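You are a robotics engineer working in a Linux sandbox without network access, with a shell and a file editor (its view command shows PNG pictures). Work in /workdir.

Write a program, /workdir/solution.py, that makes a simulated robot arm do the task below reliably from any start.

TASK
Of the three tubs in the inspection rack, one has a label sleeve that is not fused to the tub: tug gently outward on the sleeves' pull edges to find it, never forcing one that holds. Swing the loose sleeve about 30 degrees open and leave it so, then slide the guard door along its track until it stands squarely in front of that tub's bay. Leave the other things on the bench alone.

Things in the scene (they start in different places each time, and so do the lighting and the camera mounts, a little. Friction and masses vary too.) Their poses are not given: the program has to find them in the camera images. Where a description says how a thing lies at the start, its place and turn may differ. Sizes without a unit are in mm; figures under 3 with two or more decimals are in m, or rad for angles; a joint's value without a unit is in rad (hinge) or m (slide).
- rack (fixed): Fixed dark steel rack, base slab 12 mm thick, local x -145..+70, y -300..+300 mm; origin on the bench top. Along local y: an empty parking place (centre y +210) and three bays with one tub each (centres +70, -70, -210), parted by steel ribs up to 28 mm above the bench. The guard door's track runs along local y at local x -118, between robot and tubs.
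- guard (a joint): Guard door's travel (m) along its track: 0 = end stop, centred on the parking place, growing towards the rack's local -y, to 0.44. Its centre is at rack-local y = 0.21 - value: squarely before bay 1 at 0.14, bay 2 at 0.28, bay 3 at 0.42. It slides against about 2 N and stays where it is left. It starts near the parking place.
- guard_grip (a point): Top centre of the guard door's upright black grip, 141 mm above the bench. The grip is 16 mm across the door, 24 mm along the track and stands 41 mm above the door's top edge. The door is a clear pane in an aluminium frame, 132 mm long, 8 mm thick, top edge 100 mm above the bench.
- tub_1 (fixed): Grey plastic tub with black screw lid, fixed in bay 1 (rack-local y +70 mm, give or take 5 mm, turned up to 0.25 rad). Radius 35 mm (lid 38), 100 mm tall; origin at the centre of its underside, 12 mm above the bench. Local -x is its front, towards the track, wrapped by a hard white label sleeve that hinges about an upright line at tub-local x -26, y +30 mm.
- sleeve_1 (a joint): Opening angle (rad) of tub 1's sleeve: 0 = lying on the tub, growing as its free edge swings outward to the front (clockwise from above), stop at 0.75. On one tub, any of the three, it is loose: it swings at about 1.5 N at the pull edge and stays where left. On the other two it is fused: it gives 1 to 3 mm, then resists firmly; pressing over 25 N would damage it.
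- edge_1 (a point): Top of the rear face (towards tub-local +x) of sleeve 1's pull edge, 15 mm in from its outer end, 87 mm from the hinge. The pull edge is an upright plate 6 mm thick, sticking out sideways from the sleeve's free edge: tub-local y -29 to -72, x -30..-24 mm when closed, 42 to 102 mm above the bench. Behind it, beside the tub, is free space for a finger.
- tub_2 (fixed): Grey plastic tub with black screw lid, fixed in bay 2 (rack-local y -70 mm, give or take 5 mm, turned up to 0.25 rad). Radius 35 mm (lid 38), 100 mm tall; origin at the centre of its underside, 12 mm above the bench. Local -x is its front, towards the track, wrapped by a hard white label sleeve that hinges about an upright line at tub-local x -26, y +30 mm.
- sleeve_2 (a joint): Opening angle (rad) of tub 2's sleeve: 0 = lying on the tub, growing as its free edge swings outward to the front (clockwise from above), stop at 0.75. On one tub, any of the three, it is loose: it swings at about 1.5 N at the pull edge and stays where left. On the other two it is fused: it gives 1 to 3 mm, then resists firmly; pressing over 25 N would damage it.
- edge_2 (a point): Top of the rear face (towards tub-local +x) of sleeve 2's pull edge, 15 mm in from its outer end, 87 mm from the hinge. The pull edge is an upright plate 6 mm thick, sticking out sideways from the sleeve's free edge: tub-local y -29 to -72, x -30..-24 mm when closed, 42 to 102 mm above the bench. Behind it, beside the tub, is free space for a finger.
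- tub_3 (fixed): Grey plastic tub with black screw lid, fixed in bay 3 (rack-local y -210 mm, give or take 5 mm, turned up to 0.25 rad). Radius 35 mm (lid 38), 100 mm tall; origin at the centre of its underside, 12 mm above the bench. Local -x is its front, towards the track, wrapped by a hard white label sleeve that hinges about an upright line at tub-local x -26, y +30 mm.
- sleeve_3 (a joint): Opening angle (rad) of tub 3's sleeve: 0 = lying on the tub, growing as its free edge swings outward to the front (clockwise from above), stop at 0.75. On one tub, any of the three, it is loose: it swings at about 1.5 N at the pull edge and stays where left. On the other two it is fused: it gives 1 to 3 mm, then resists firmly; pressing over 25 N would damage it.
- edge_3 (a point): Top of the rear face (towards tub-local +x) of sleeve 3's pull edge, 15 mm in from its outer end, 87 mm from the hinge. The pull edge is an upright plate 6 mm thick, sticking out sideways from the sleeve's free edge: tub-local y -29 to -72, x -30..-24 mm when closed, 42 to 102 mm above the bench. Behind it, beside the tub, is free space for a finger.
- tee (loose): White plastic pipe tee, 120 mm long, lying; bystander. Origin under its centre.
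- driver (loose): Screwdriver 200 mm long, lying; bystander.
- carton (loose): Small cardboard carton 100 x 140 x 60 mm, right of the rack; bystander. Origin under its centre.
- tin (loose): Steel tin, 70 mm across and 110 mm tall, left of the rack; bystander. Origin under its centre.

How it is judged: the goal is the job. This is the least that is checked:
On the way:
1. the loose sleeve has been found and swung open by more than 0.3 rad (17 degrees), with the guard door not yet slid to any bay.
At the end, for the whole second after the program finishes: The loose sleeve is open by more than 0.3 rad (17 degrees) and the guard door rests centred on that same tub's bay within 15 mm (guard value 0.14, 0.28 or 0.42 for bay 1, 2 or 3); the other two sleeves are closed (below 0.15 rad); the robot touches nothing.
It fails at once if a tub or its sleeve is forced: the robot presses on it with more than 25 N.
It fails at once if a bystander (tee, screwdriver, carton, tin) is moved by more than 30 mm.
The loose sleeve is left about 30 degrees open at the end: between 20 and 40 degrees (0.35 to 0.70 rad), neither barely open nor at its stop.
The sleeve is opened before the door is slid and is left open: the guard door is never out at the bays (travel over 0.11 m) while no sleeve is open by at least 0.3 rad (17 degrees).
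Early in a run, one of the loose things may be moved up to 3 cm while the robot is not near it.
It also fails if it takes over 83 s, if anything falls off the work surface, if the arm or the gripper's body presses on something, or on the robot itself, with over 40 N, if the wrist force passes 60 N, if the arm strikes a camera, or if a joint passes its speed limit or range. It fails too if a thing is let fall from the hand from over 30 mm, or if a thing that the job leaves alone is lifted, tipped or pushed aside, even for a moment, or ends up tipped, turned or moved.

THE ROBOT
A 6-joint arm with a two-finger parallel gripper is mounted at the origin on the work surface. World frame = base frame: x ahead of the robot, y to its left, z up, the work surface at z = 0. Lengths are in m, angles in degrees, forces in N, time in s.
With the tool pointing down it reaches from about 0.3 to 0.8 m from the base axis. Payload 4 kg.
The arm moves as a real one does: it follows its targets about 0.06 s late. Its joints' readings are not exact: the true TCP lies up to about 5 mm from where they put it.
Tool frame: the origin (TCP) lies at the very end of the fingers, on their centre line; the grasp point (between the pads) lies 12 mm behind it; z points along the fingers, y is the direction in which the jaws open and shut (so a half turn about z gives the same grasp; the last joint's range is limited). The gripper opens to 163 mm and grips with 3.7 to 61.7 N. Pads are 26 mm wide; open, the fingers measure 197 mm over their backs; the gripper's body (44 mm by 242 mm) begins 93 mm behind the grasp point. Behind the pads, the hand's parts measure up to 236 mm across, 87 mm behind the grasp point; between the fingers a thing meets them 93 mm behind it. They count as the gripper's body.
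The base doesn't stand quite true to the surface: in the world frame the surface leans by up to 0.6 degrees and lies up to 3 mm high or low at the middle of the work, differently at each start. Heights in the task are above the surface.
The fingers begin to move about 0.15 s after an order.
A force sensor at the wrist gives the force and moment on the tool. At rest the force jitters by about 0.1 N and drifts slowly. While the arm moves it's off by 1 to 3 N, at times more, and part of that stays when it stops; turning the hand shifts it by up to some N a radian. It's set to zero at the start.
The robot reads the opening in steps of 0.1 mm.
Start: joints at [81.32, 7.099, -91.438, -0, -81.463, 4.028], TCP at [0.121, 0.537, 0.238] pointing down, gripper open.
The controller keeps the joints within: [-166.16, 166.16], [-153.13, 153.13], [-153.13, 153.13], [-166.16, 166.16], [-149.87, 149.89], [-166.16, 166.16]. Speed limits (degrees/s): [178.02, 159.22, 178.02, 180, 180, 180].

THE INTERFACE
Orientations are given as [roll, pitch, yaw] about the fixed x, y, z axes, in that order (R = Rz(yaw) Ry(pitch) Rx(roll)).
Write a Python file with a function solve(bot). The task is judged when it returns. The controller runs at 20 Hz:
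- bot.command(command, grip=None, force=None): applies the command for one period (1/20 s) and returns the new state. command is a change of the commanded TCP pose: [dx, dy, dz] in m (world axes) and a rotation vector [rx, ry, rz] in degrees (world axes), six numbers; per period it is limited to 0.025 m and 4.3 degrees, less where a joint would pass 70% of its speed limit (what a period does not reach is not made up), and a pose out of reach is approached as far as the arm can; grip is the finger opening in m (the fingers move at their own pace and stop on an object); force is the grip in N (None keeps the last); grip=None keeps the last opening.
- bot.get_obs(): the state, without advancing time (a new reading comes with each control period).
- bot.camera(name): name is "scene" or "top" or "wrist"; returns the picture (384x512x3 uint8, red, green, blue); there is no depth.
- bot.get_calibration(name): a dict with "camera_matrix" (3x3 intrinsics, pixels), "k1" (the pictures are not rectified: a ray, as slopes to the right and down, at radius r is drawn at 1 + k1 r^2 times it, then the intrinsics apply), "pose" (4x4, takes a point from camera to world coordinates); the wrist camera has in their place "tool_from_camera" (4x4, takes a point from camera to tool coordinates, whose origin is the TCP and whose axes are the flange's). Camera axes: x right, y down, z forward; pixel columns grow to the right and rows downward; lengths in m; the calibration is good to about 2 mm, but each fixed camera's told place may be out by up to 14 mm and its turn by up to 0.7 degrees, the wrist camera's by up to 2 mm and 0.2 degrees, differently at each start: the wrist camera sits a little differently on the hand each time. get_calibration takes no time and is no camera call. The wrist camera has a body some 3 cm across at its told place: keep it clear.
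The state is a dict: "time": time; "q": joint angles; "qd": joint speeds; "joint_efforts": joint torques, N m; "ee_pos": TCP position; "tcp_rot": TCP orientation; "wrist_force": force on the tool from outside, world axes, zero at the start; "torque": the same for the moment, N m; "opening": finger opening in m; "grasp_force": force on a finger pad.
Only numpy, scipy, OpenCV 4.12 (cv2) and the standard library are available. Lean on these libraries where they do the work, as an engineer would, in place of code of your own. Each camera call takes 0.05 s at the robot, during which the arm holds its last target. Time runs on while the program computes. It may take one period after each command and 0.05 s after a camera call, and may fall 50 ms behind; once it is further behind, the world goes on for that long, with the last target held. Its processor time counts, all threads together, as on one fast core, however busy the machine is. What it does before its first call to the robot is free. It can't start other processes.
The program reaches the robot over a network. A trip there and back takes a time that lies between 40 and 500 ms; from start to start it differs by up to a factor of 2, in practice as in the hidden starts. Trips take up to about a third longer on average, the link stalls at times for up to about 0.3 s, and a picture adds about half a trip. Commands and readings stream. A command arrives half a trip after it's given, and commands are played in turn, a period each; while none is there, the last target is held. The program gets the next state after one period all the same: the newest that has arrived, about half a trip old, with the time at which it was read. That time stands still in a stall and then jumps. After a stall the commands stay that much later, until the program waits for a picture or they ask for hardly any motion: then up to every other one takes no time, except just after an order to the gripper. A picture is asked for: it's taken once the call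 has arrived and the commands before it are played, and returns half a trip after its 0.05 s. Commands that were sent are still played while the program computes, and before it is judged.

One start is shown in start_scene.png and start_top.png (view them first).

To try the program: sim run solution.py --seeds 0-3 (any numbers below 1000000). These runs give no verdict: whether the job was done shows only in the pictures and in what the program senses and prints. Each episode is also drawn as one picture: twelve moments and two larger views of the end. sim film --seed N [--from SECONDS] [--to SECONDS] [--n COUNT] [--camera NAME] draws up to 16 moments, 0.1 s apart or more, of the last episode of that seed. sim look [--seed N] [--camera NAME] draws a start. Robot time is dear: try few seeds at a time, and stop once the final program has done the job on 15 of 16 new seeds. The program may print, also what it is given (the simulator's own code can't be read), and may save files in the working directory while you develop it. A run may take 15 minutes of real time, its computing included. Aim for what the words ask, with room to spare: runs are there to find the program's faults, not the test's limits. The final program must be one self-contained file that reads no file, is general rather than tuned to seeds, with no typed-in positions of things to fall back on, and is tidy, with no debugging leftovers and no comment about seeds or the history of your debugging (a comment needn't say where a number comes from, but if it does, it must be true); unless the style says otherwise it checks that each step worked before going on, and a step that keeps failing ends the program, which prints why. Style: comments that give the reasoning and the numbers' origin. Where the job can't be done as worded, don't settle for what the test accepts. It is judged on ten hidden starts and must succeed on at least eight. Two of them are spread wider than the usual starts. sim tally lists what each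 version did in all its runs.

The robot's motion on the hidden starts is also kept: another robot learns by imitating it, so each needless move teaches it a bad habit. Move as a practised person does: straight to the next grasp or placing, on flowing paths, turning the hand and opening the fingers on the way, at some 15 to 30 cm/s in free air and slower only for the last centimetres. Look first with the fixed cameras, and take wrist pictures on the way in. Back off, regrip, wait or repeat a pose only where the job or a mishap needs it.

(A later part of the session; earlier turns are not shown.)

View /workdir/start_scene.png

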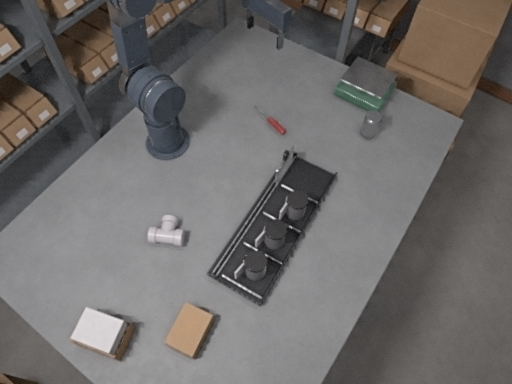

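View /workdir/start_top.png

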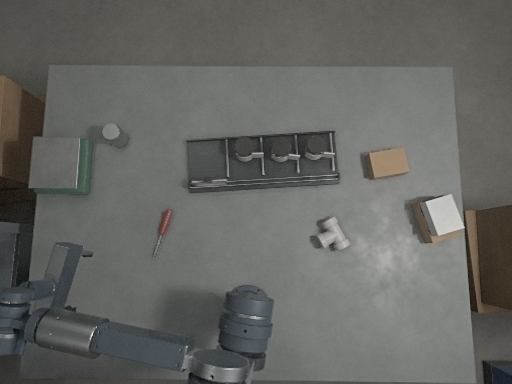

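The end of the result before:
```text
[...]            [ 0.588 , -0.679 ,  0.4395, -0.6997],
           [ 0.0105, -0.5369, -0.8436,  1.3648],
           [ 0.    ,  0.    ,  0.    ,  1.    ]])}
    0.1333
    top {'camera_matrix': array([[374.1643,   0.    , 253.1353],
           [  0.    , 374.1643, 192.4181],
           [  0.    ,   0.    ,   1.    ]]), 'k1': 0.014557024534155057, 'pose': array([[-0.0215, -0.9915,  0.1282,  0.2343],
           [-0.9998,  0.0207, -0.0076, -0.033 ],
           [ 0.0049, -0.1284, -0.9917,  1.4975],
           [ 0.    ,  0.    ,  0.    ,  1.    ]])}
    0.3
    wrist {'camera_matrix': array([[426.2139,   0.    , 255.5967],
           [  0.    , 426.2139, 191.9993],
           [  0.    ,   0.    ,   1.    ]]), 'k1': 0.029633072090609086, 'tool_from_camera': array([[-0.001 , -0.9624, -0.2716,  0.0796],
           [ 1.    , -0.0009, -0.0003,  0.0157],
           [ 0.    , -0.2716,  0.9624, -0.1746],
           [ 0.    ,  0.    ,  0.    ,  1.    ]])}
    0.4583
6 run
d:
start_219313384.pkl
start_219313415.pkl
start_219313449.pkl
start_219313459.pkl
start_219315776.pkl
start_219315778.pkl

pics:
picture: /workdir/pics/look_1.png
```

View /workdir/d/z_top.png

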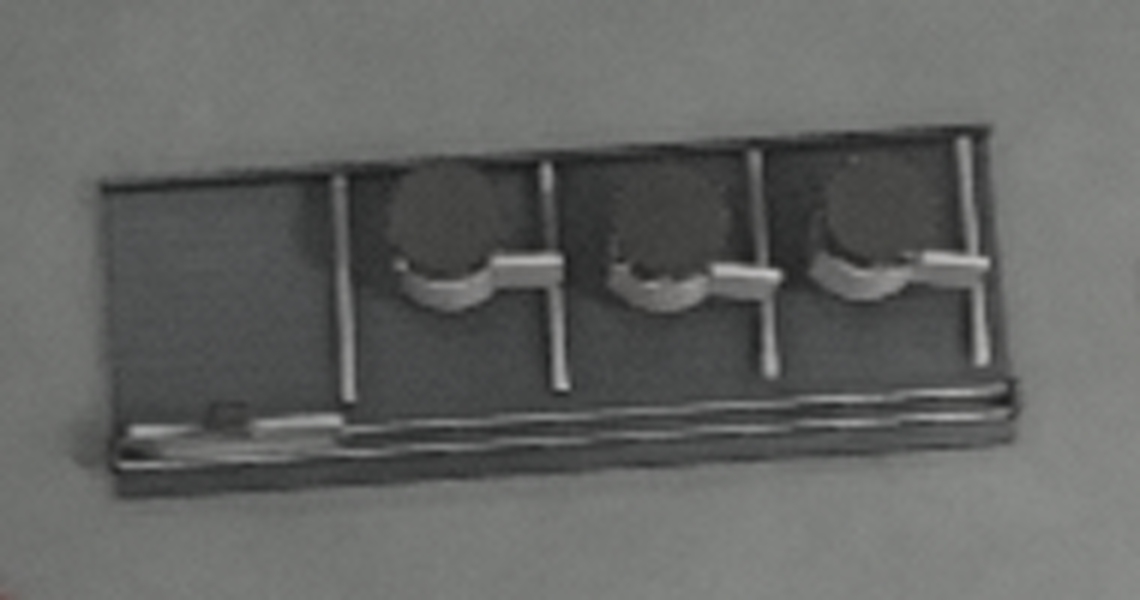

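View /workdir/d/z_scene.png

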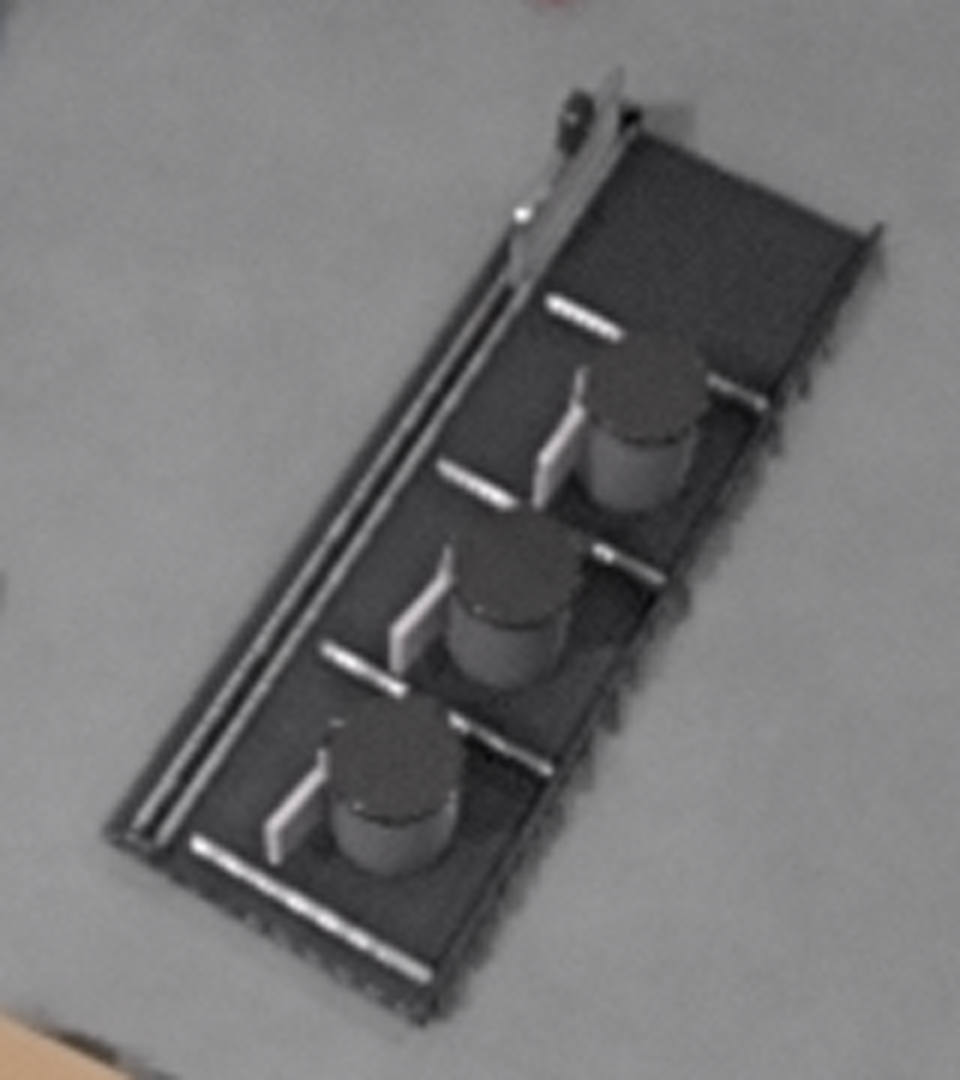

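```bash
cd /workdir; python3 -c "
import cv2,pickle,glob,numpy as np
Ds=[pickle.load(open(f,'rb')) for f in sorted(glob.glob('d/start*.pkl'))]
for n in ('top','scene','wrist'):
    ims=[D[n][1][...,::-1] for D in Ds]
    cv2.imwrite(f'd/all_{n}.png',np.vstack([np.hstack(ims[:3]),np.hstack(ims[3:])]))
"
```

View /workdir/d/all_top.png

View /workdir/d/all_scene.png

View /workdir/d/all_wrist.png

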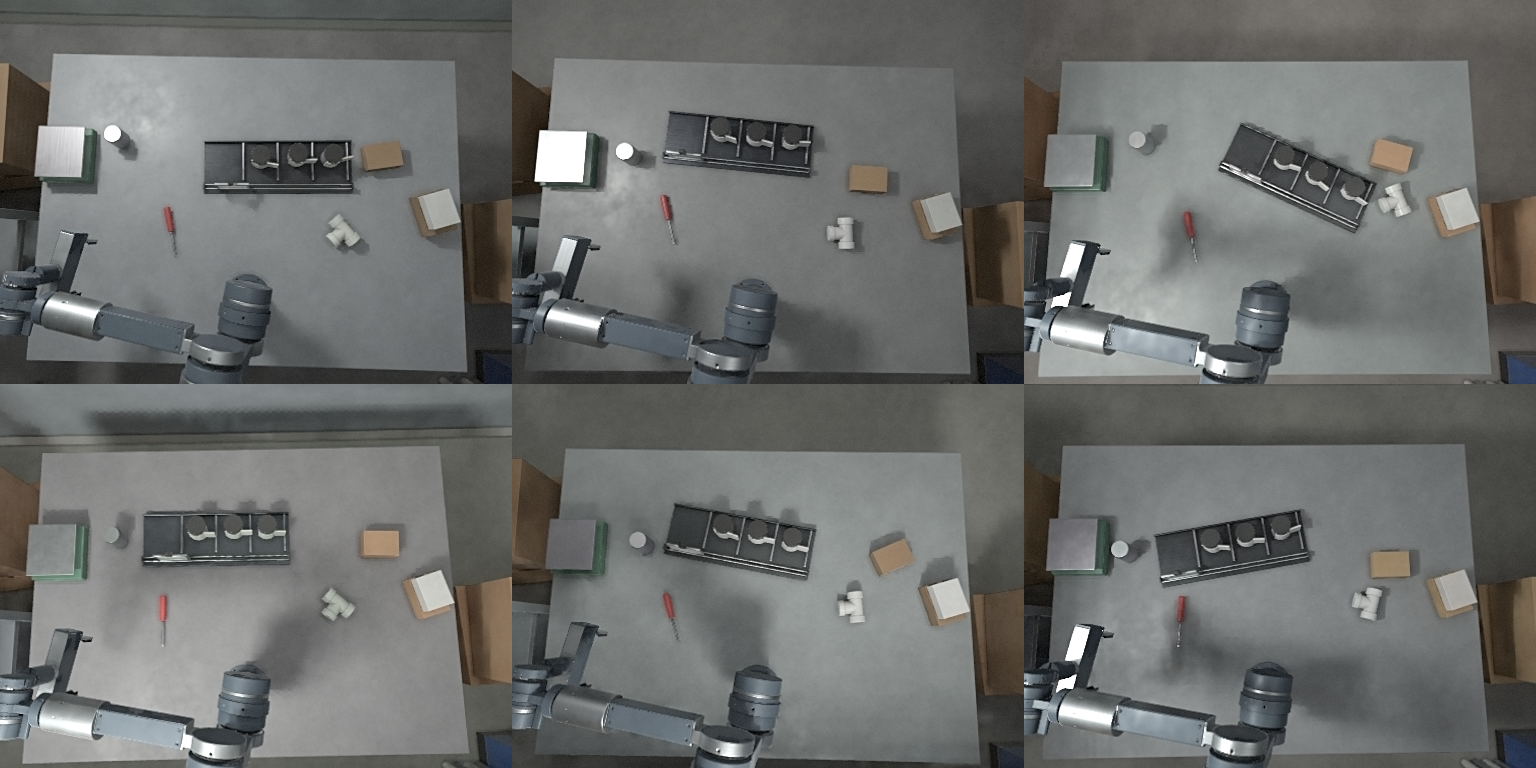

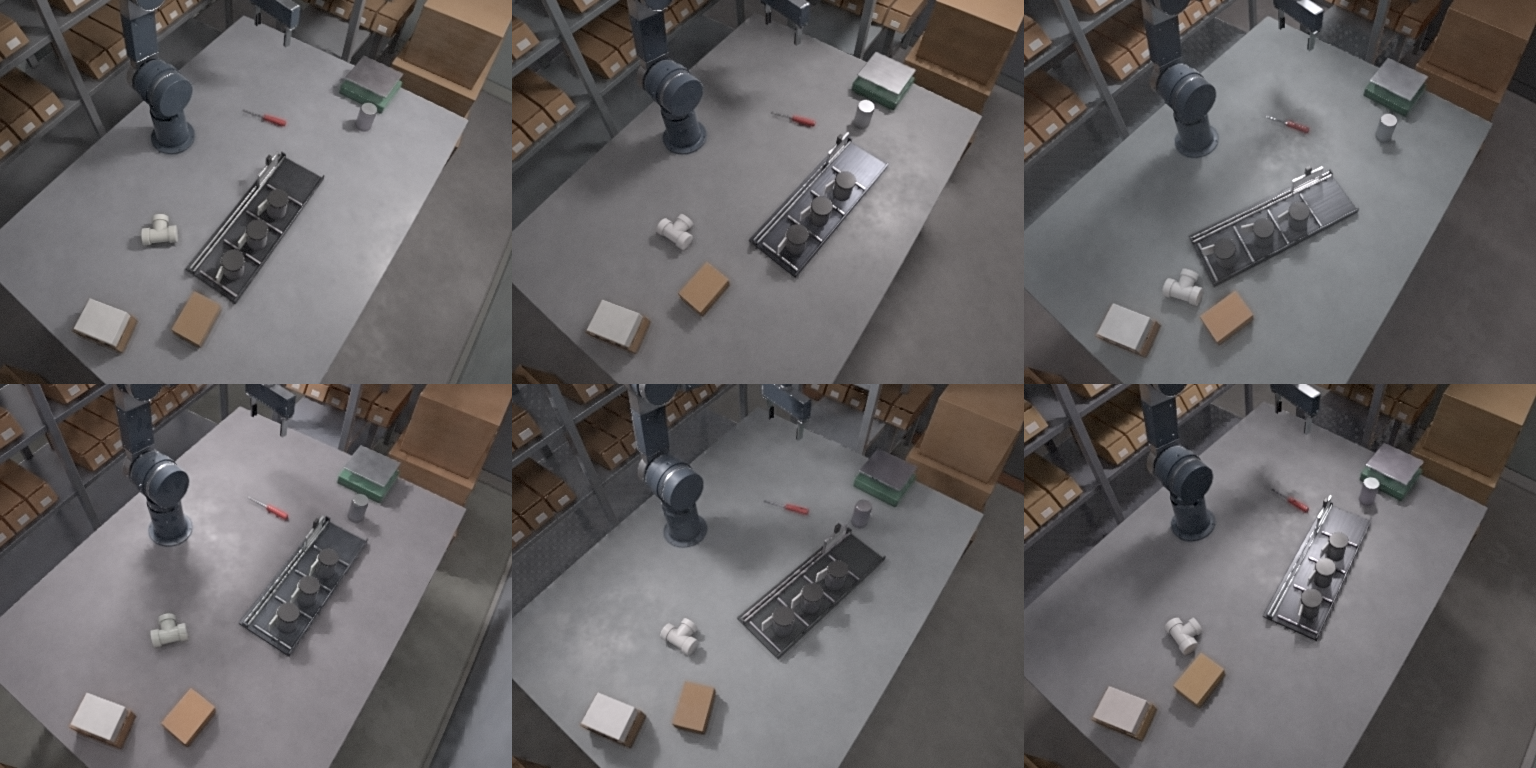

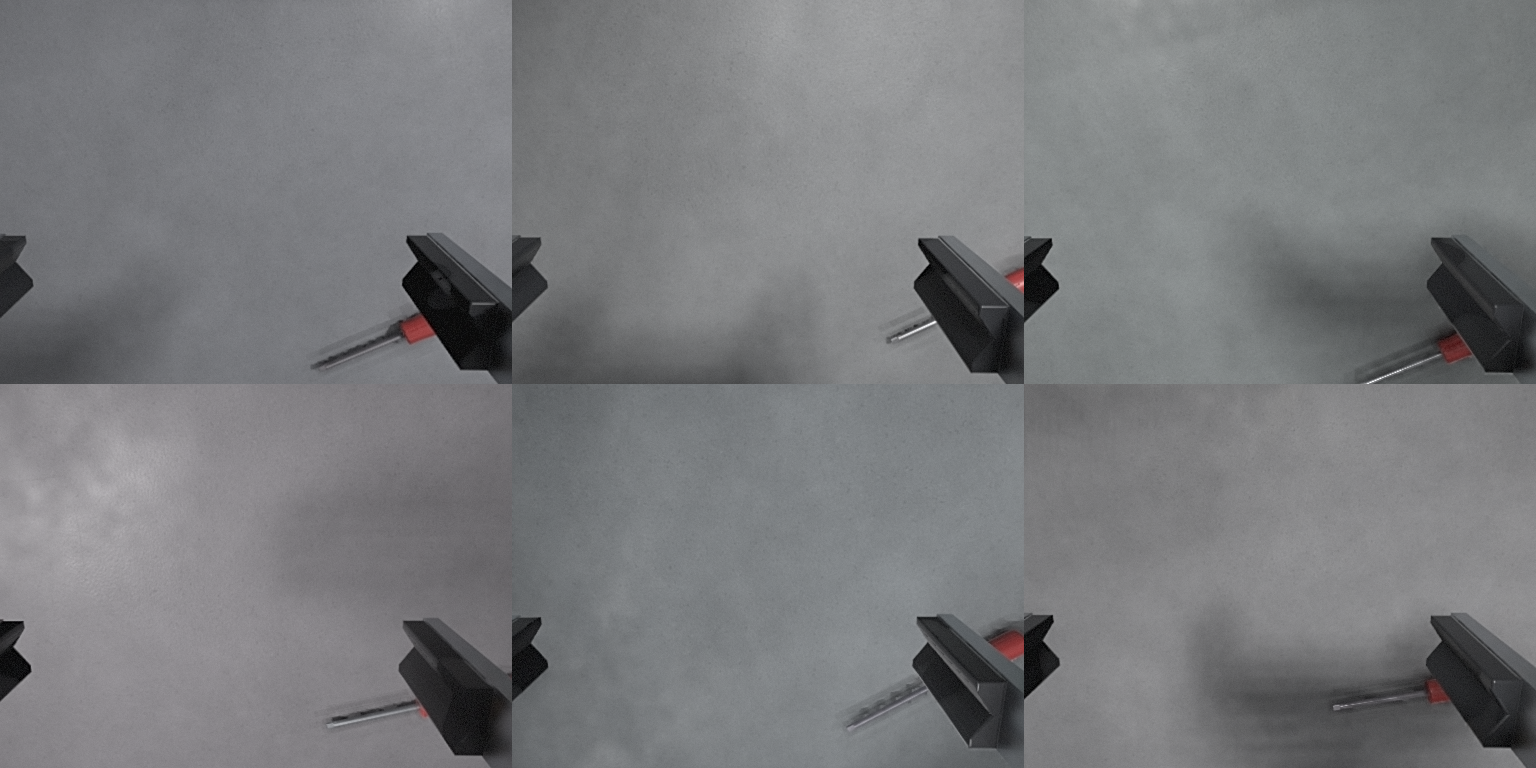

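```bash
cd /workdir; cat > base.py <<'E'
import numpy as np, cv2
from scipy.spatial.transform import Rotation as Rot
from scipy.interpolate import CubicSpline
DT=0.05
class View:
    def __init__(s,img,cal,pose):
        s.img=img; s.K=np.array(cal['camera_matrix']); s.k1=cal['k1']; s.T=np.array(pose)
        s.gray=cv2.cvtColor(img,cv2.COLOR_RGB2GRAY).astype(np.float32)
    def project(s,P):
        c=(np.asarray(P)-s.T[:3,3])@s.T[:3,:3]
        u=c[...,:2]/c[...,2:]
        u=u*(1+s.k1*(u**2).sum(-1,keepdims=True))
        return u*[s.K[0,0],s.K[1,1]]+s.K[:2,2]
    def sample(s,P,im=None):
        uv=s.project(P).astype(np.float32)
        return cv2.remap(s.gray if im is None else im,uv[...,0],uv[...,1],cv2.INTER_LINEAR,borderMode=cv2.BORDER_REPLICATE)
def tool(o):
    T=np.eye(4); T[:3,:3]=Rot.from_euler('xyz',o['tcp_rot'],degrees=True).as_matrix(); T[:3,3]=o['ee_pos']; return T
def Rz(a): return Rot.from_euler('z',a).as_matrix()
def coarse(v):
    res=.004
    xs=np.arange(.15,1.0,res); ys=np.arange(-.65,.65,res)
    X,Y=np.meshgrid(xs,ys,indexing='ij')
    g=np.log(v.sample(np.stack([X,Y,0*X+.02],-1))+10)
    lx,ly=np.meshgrid(np.arange(-50,51)*res,np.arange(-90,91)*res,indexing='ij')
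    best=(-1,)
    for a in np.radians(np.arange(-50,51,2)):
        x=np.cos(a)*lx+np.sin(a)*ly-.0375; y=-np.sin(a)*lx+np.cos(a)*ly
        ins=(abs(x+.0375)<.1075)&(abs(y)<.3); out=(abs(x+.0375)<.13)&(abs(y)<.325)&~ins
        t=(out/out.sum()-ins/ins.sum()).astype(np.float32)
        r=cv2.filter2D(g,-1,t)
        i=np.unravel_index(r.argmax(),r.shape)
        if r[i]>best[0]: best=(r[i],xs[i[0]]+.0375*np.cos(a),ys[i[1]]+.0375*np.sin(a),a)
    return best
class Arm:
    def __init__(s,bot):
        s.bot=bot; s.o=bot.get_obs(); s.p=np.array(s.o['ee_pos']); s.R=Rot.from_euler('xyz',s.o['tcp_rot'],degrees=True); s.log=[]
    def step(s,p=None,R=None,**k):
        p=s.p if p is None else p; R=s.R if R is None else R
        s.o=s.bot.command(np.r_[p-s.p,(R*s.R.inv()).as_rotvec(degrees=True)],**k); s.p=p; s.R=R; s.log.append((s.o,p)); return s.o
    def move(s,p,yaw,v=.25,**k):
        p0,R0=s.p,s.R; R=Rot.from_euler('xyz',[np.pi,0,yaw]); w=(R*R0.inv()).as_rotvec()
        n=int(max(np.linalg.norm(p-p0)/v*1.5,np.linalg.norm(w)*1.5,.4)/DT)
        for t in np.arange(1,n+1)/n:
            u=t*t*(3-2*t); s.step(p0+u*(p-p0),Rot.from_rotvec(u*w)*R0,**k); k={}
E
cat > probe1.py <<'E'
exec(open('/workdir/base.py').read())
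import pickle,time
def solve(bot):
    D={'w':[]}
    for n in ("scene","top"):
        D[n]=(bot.get_calibration(n),bot.camera(n))
    s,x,y,a=coarse(View(D['top'][1],D['top'][0],D['top'][0]['pose'])); print(s,x,y,a)
    D['rack']=(x,y,a)
    arm=Arm(bot); cal=bot.get_calibration('wrist')
    for loc,yaw in (((-.06,.11,.36),90),((-.06,.07,.27),90),((-.08,.02,.16),78),((-.08,-.12,.16),78),((-.118,.2,.19),90)):
        arm.move(np.array([x,y,0])+Rz(a)@loc,a+np.radians(yaw),grip=.13)
        arm.step();arm.step()
        t=arm.o['time']
        im=bot.camera('wrist'); o=bot.get_obs(); print(t,o['time'],o['ee_pos']-arm.p,abs(o['qd']).max(),o['q'].round(),o['wrist_force'].round(1))
        D['w'].append((cal,im,o))
    D['log']=arm.log
    pickle.dump(D,open('d/p1_%d.pkl'%(x*1e4+a*100),'wb'))
E
python3 -c "
from base import *
import pickle,glob,time
for f in sorted(glob.glob('d/start*')):
    D=pickle.load(open(f,'rb'));t=time.process_time()
    print([np.round(coarse(View(D[n][1],D[n][0],D[n][0]['pose'])),3) for n in ('top','scene')],time.process_time()-t)
"
```

```text
[array([ 0.585,  0.559, -0.125,  0.035]), array([ 0.542,  0.567, -0.121,  0.035])] 0.5430915779999999
[array([ 0.462,  0.687,  0.058, -0.105]), array([ 0.333,  0.647, -0.005,  0.035])] 0.5337828770000002
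[array([ 0.428,  0.572, -0.158, -0.454]), array([ 0.322,  0.524, -0.194, -0.454])] 0.5412870820000002
[array([0.312, 0.664, 0.13 , 0.   ]), array([0.359, 0.676, 0.102, 0.   ])] 0.49161890799999997
[array([ 0.406,  0.615,  0.075, -0.175]), array([ 0.441,  0.643,  0.071, -0.175])] 0.5088937919999998
[array([0.545, 0.583, 0.141, 0.175]), array([0.256, 0.648, 0.01 , 0.   ])] 0.517485475
```

```bash
cd /workdir; sim run probe1.py --seeds 0-3; python3 -c "
import cv2,pickle,glob,numpy as np
Ds=[pickle.load(open(f,'rb')) for f in sorted(glob.glob('d/p1*.pkl'))]
cv2.imwrite('d/a.png',np.vstack([np.hstack([D['w'][i][1][...,::-1] for i in (0,1,2)]) for D in Ds]))
cv2.imwrite('d/b.png',np.vstack([np.hstack([D['w'][i][1][...,::-1] for i in (3,4)]) for D in Ds]))
"
```

View /workdir/d/a.png

View /workdir/d/b.png

```text
seed 0: ran (11.44 s, 0.17 s of it while the program computed)
  peaks (forces smoothed over 0.04 s; joint_speed as a share of its limit): {'wrist_N': 1.78, 'joint_speed': 0.21}
  printed:
    0.42761 0.5717047767362191 -0.15843891800458998 -0.4537856055185257
    4.9083 5.075 [9.66149942e-05 3.84486137e-04 6.10988719e-04] 0.07739376252060716 [  1.   9. -75.   0. -95. -63.] [ 0.6 -0.1 -0.3]
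    5.725 5.8917 [-8.40965802e-04  2.69896379e-05 -5.18707413e-04] 1.3115979446327863 [ -3.   7. -88.   0. -85. -67.] [ 0.6 -0.6  0.4]
    6.6917 6.8583 [-0.00032026  0.00058289  0.00091909] 0.22598282816627052 [  -7.    5. -103.    0.  -72.  -59.] [ 0.8 -0.4 -0. ]
    7.7583 7.925 [-3.62460870e-05 -1.05171998e-03  1.31259966e-03] 0.5196076447604537 [ -23.    3. -105.    0.  -72.  -75.] [1.2 0.  0.3]
    9.925 10.1083 [4.51844781e-05 1.21293877e-03 1.76692503e-05] 0.0663085228358034 [ 12.  10. -94.   0. -76. -53.] [ 0.3 -0.1 -0. ]
seed 1: ran (10.33 s, 0.17 s of it while the program computed)
  peaks (forces smoothed over 0.04 s; joint_speed as a share of its limit): {'wrist_N': 1.67, 'joint_speed': 0.24}
  printed:
    0.31216615 0.6635000000000004 0.13000000000000067 0.0
    3.9583 4.1 [ 6.97108892e-05 -2.64287448e-04 -5.51039515e-06] 0.07006838181242915 [ 25.  23. -58.   0. -98. -65.] [ 0.1  0.5 -0.1]
    4.75 4.8833 [-0.00080633 -0.00079038 -0.00083979] 1.4911137001772377 [ 22.  20. -72.   0. -87. -68.] [0.5 0.1 0. ]
    5.6833 5.825 [-0.00048941 -0.00018805 -0.00017675] 0.1676666290803553 [ 18.  18. -88.   0. -74. -60.] [ 0.1 -0.2  0.1]
    6.725 6.8667 [ 0.0006407  -0.00178387  0.00134266] 0.17931171403105592 [  5.  15. -91.   0. -74. -73.] [ 0.3  0.3 -0.1]
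    8.8667 9.0083 [-0.00019596  0.00041754 -0.00012074] 0.07319620954994423 [ 35.  22. -79.   0. -79. -55.] [0.1 0.3 0.1]
seed 2: ran (10.76 s, 0.17 s of it while the program computed)
  peaks (forces smoothed over 0.04 s; joint_speed as a share of its limit): {'wrist_N': 1.66, 'joint_speed': 0.24}
  printed:
    0.4624664 0.6872945710763108 0.0580801826274636 -0.10471975511965978
    4.375 4.5167 [7.76692712e-05 1.16661964e-04 4.59194039e-04] 0.03674797156481654 [ 19.  26. -55.   0. -99. -65.] [ 0.3 -0.   0.2]
    5.1667 5.3083 [-0.00071235 -0.00022869 -0.00021031] 1.522810769033154 [ 15.  23. -70.   0. -88. -69.] [-0.1  0.5 -0.9]
    6.1083 6.25 [-0.00042046  0.00041991  0.00021458] 0.13757795638894546 [ 12.  20. -85.   0. -75. -60.] [ 0.1 -0.4 -0.3]
    7.15 7.2917 [ 0.00050086 -0.00120083  0.00186115] 0.14834208507350927 [ -2.  17. -89.   0. -74. -73.] [-0.3 -0.3  0.3]
    9.2917 9.4333 [-0.00015007  0.00099696  0.00034216] 0.041158483921000195 [ 28.  24. -77.   0. -79. -56.] [0.2 0.3 0.1]
seed 3: ran (10.87 s, 0.19 s of it while the program computed)
  peaks (forces smoothed over 0.04 s; joint_speed as a share of its limit): {'wrist_N': 1.83, 'joint_speed': 0.22}
  printed:
    0.58466005 0.5594771560132165 -0.12469126887365577 0.03490658503988659
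    4.55 4.6667 [3.74012814e-05 3.77770244e-04 6.82021065e-04] 0.045545632086387774 [  3.  -2. -87.   0. -95. -89.] [-0.3  0.1 -0.2]
    5.3167 5.4333 [-0.0012271  -0.00011972 -0.00063013] 0.5001357435290423 [ -2.  -1. -97.   0. -85. -94.] [-0.2 -0.  -0.2]
    6.2333 6.35 [-0.00076907  0.00032737 -0.00025353] 0.06412966285592521 [  -8.    1. -107.    0.  -72.  -88.] [-0.1  0.1 -0.2]
    7.25 7.4417 [ 0.00056789 -0.00088885  0.00117086] 0.7356237199036707 [ -23.    9.  -98.    0.  -73. -103.] [-0.3 -0.1 -0.4]
    9.4417 9.5583 [-0.00104234  0.00099901  0.00051647] 0.9383770394758806 [  14.   -9. -113.    0.  -76.  -78.] [-0.1 -0.6  0.4]
seed 0 drawn, picture: /workdir/pics/film_10_0.png
seed 1 drawn, picture: /workdir/pics/film_10_1.png
seed 2 drawn, picture: /workdir/pics/film_10_2.png
seed 3 drawn, picture: /workdir/pics/film_10_3.png
4 run
```

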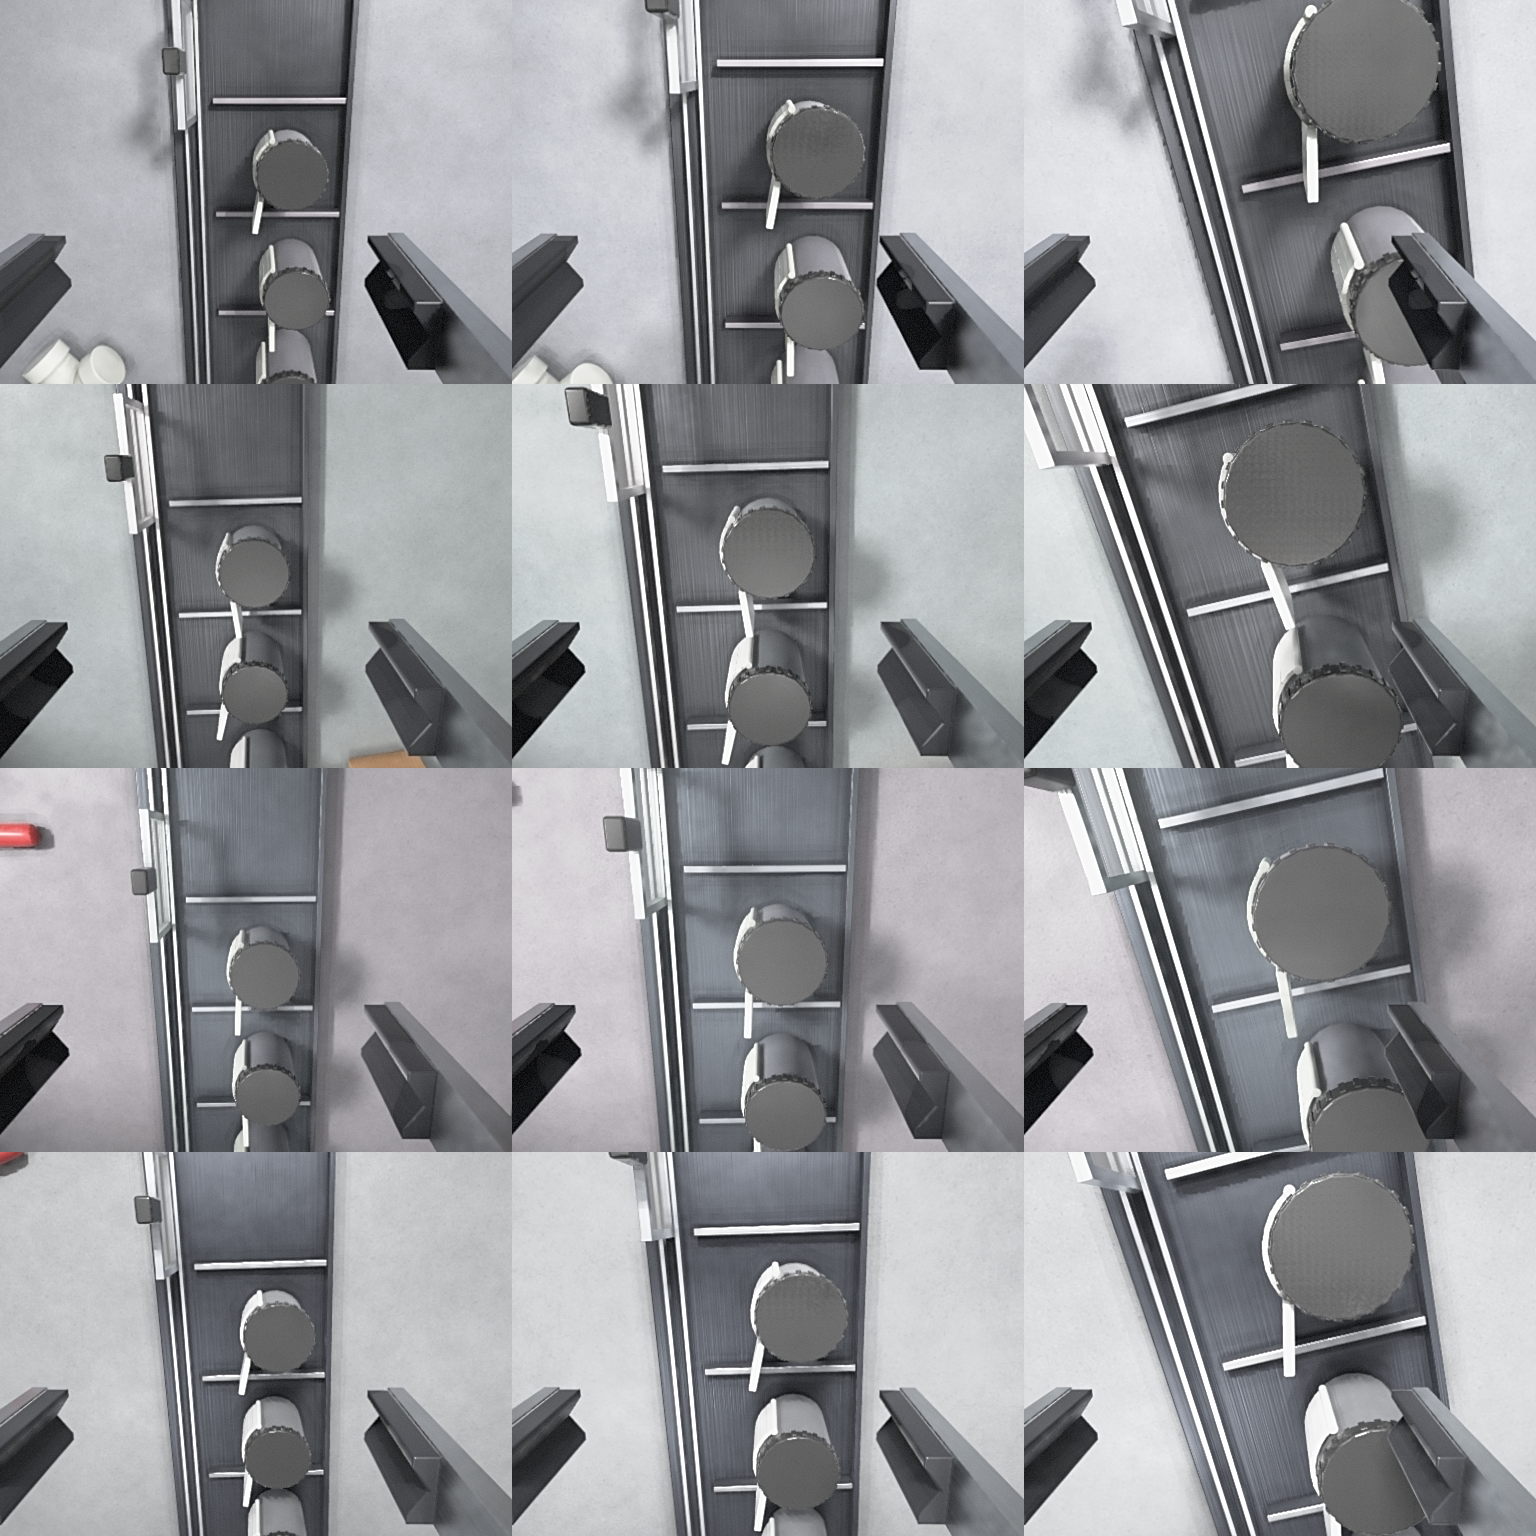

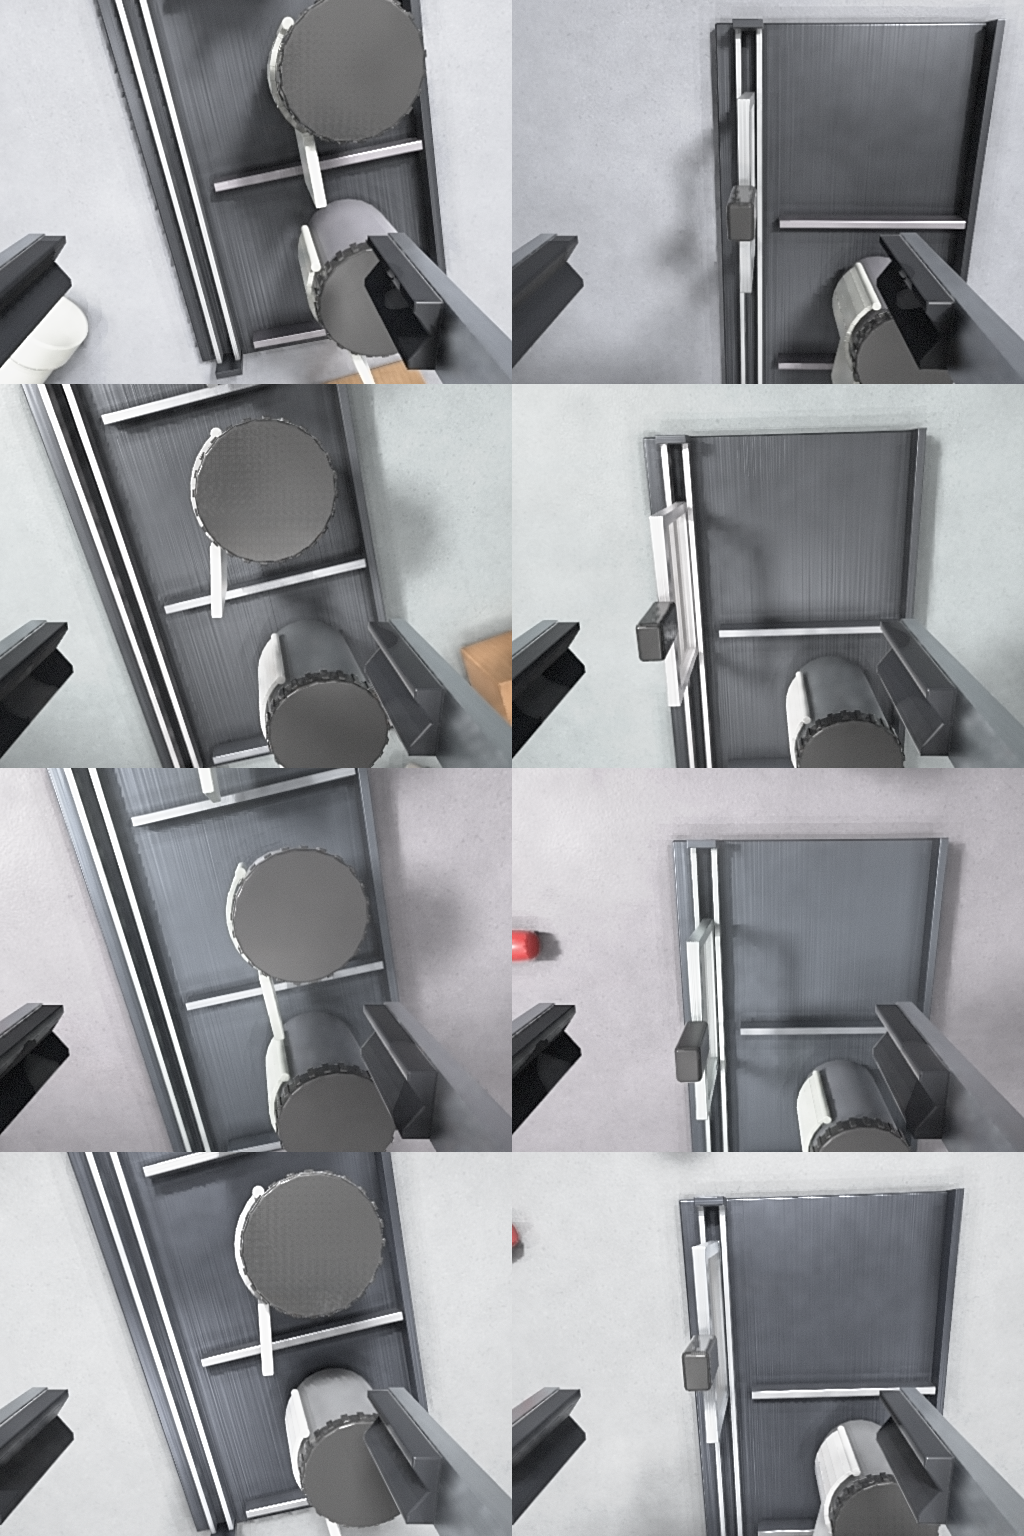

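```bash
cd /workdir; cat > meas.py <<'E'
from base import *
import pickle,glob
from scipy.optimize import minimize
Ds=[pickle.load(open(f,'rb')) for f in sorted(glob.glob('d/p1*.pkl'))]
np.set_printoptions(precision=4,suppress=True)
def W(r,P): return np.asarray(P)@Rz(r[3]).T+r[:3]
out=[]
for D in Ds:
    V=[View(im,c,tool(o)@np.array(c['tool_from_camera'])) for c,im,o in D['w']]
    x,y,a=D['rack']
    def score(r,vs,g=(.007,.02),s=1):
        S=0
        for v in vs:
            im=cv2.GaussianBlur(v.gray,(0,0),s)
            for yy in (.14,0,-.14,-.28):
                P=np.array([[[t,yy+d,.028] for t in np.linspace(-.085,.05,20)] for d in (-.006,0,.006)])
                uv=v.project(W(r,P[1])); ok=(uv>0).all(1)&(uv<[512,384]).all(1)
                q=v.sample(W(r,P),im); S+=(np.minimum(q[1]-q[0],q[1]-q[2]).clip(0)*ok).sum()
            for xx in (-.118-g[0],-.118+g[0]):
                P=np.array([[[xx+d,t,g[1]] for t in np.linspace(-.28,.28,60)] for d in (-.005,0,.005)])
                uv=v.project(W(r,P[1])); ok=(uv>0).all(1)&(uv<[512,384]).all(1)
                q=v.sample(W(r,P),im); S+=(np.minimum(q[1]-q[0],q[1]-q[2]).clip(0)*ok).sum()
        return S
    from scipy.optimize import differential_evolution as de
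    r=de(lambda r:-score(r,V[:2]),[(x-.04,x+.04),(y-.04,y+.04),(-.008,.008),(a-.04,a+.04)],seed=0,maxiter=40,popsize=12,polish=False).x
    print(r,D['rack'])
    f=minimize(lambda p:-score(p[:4],V,p[4:]),np.r_[r,.007,.02],method='Nelder-Mead',options=dict(initial_simplex=np.r_[r,.007,.02]+np.vstack([np.zeros(6),np.eye(6)*.002]))).x; print('  ',f)
    r=f[:4]
    Y,X=np.meshgrid(np.arange(.32,-.16,-.0005),np.arange(-.16,.09,.0005),indexing='ij')
    im=V[0].sample(W(r,np.stack([X,Y,0*X+.028],-1))).astype(np.uint8); out.append(im)
cv2.imwrite('d/a.png',np.hstack(out))
E
python3 meas.py
```

View /workdir/d/a.png

```text
[ 0.5573 -0.1061 -0.0004  0.0325] (np.float64(0.5594771560132165), np.float64(-0.12469126887365577), np.float64(0.03490658503988659))
   [ 0.5573 -0.1058 -0.002   0.0318  0.008   0.022 ]
[ 0.5397 -0.1435 -0.0008 -0.4239] (np.float64(0.5717047767362191), np.float64(-0.15843891800458998), np.float64(-0.4537856055185257))
   [ 0.5381 -0.1424 -0.0001 -0.4266  0.0027  0.0282]
[ 0.6294  0.1121 -0.0019  0.0085] (np.float64(0.6635000000000004), np.float64(0.13000000000000067), np.float64(0.0))
   [ 0.63    0.1123 -0.0005  0.006   0.0082  0.023 ]
[ 0.6677  0.0652 -0.0032 -0.0742] (np.float64(0.6872945710763108), np.float64(0.0580801826274636), np.float64(-0.10471975511965978))
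   [ 0.6676  0.0651 -0.0026 -0.0758  0.0081  0.0216]
```

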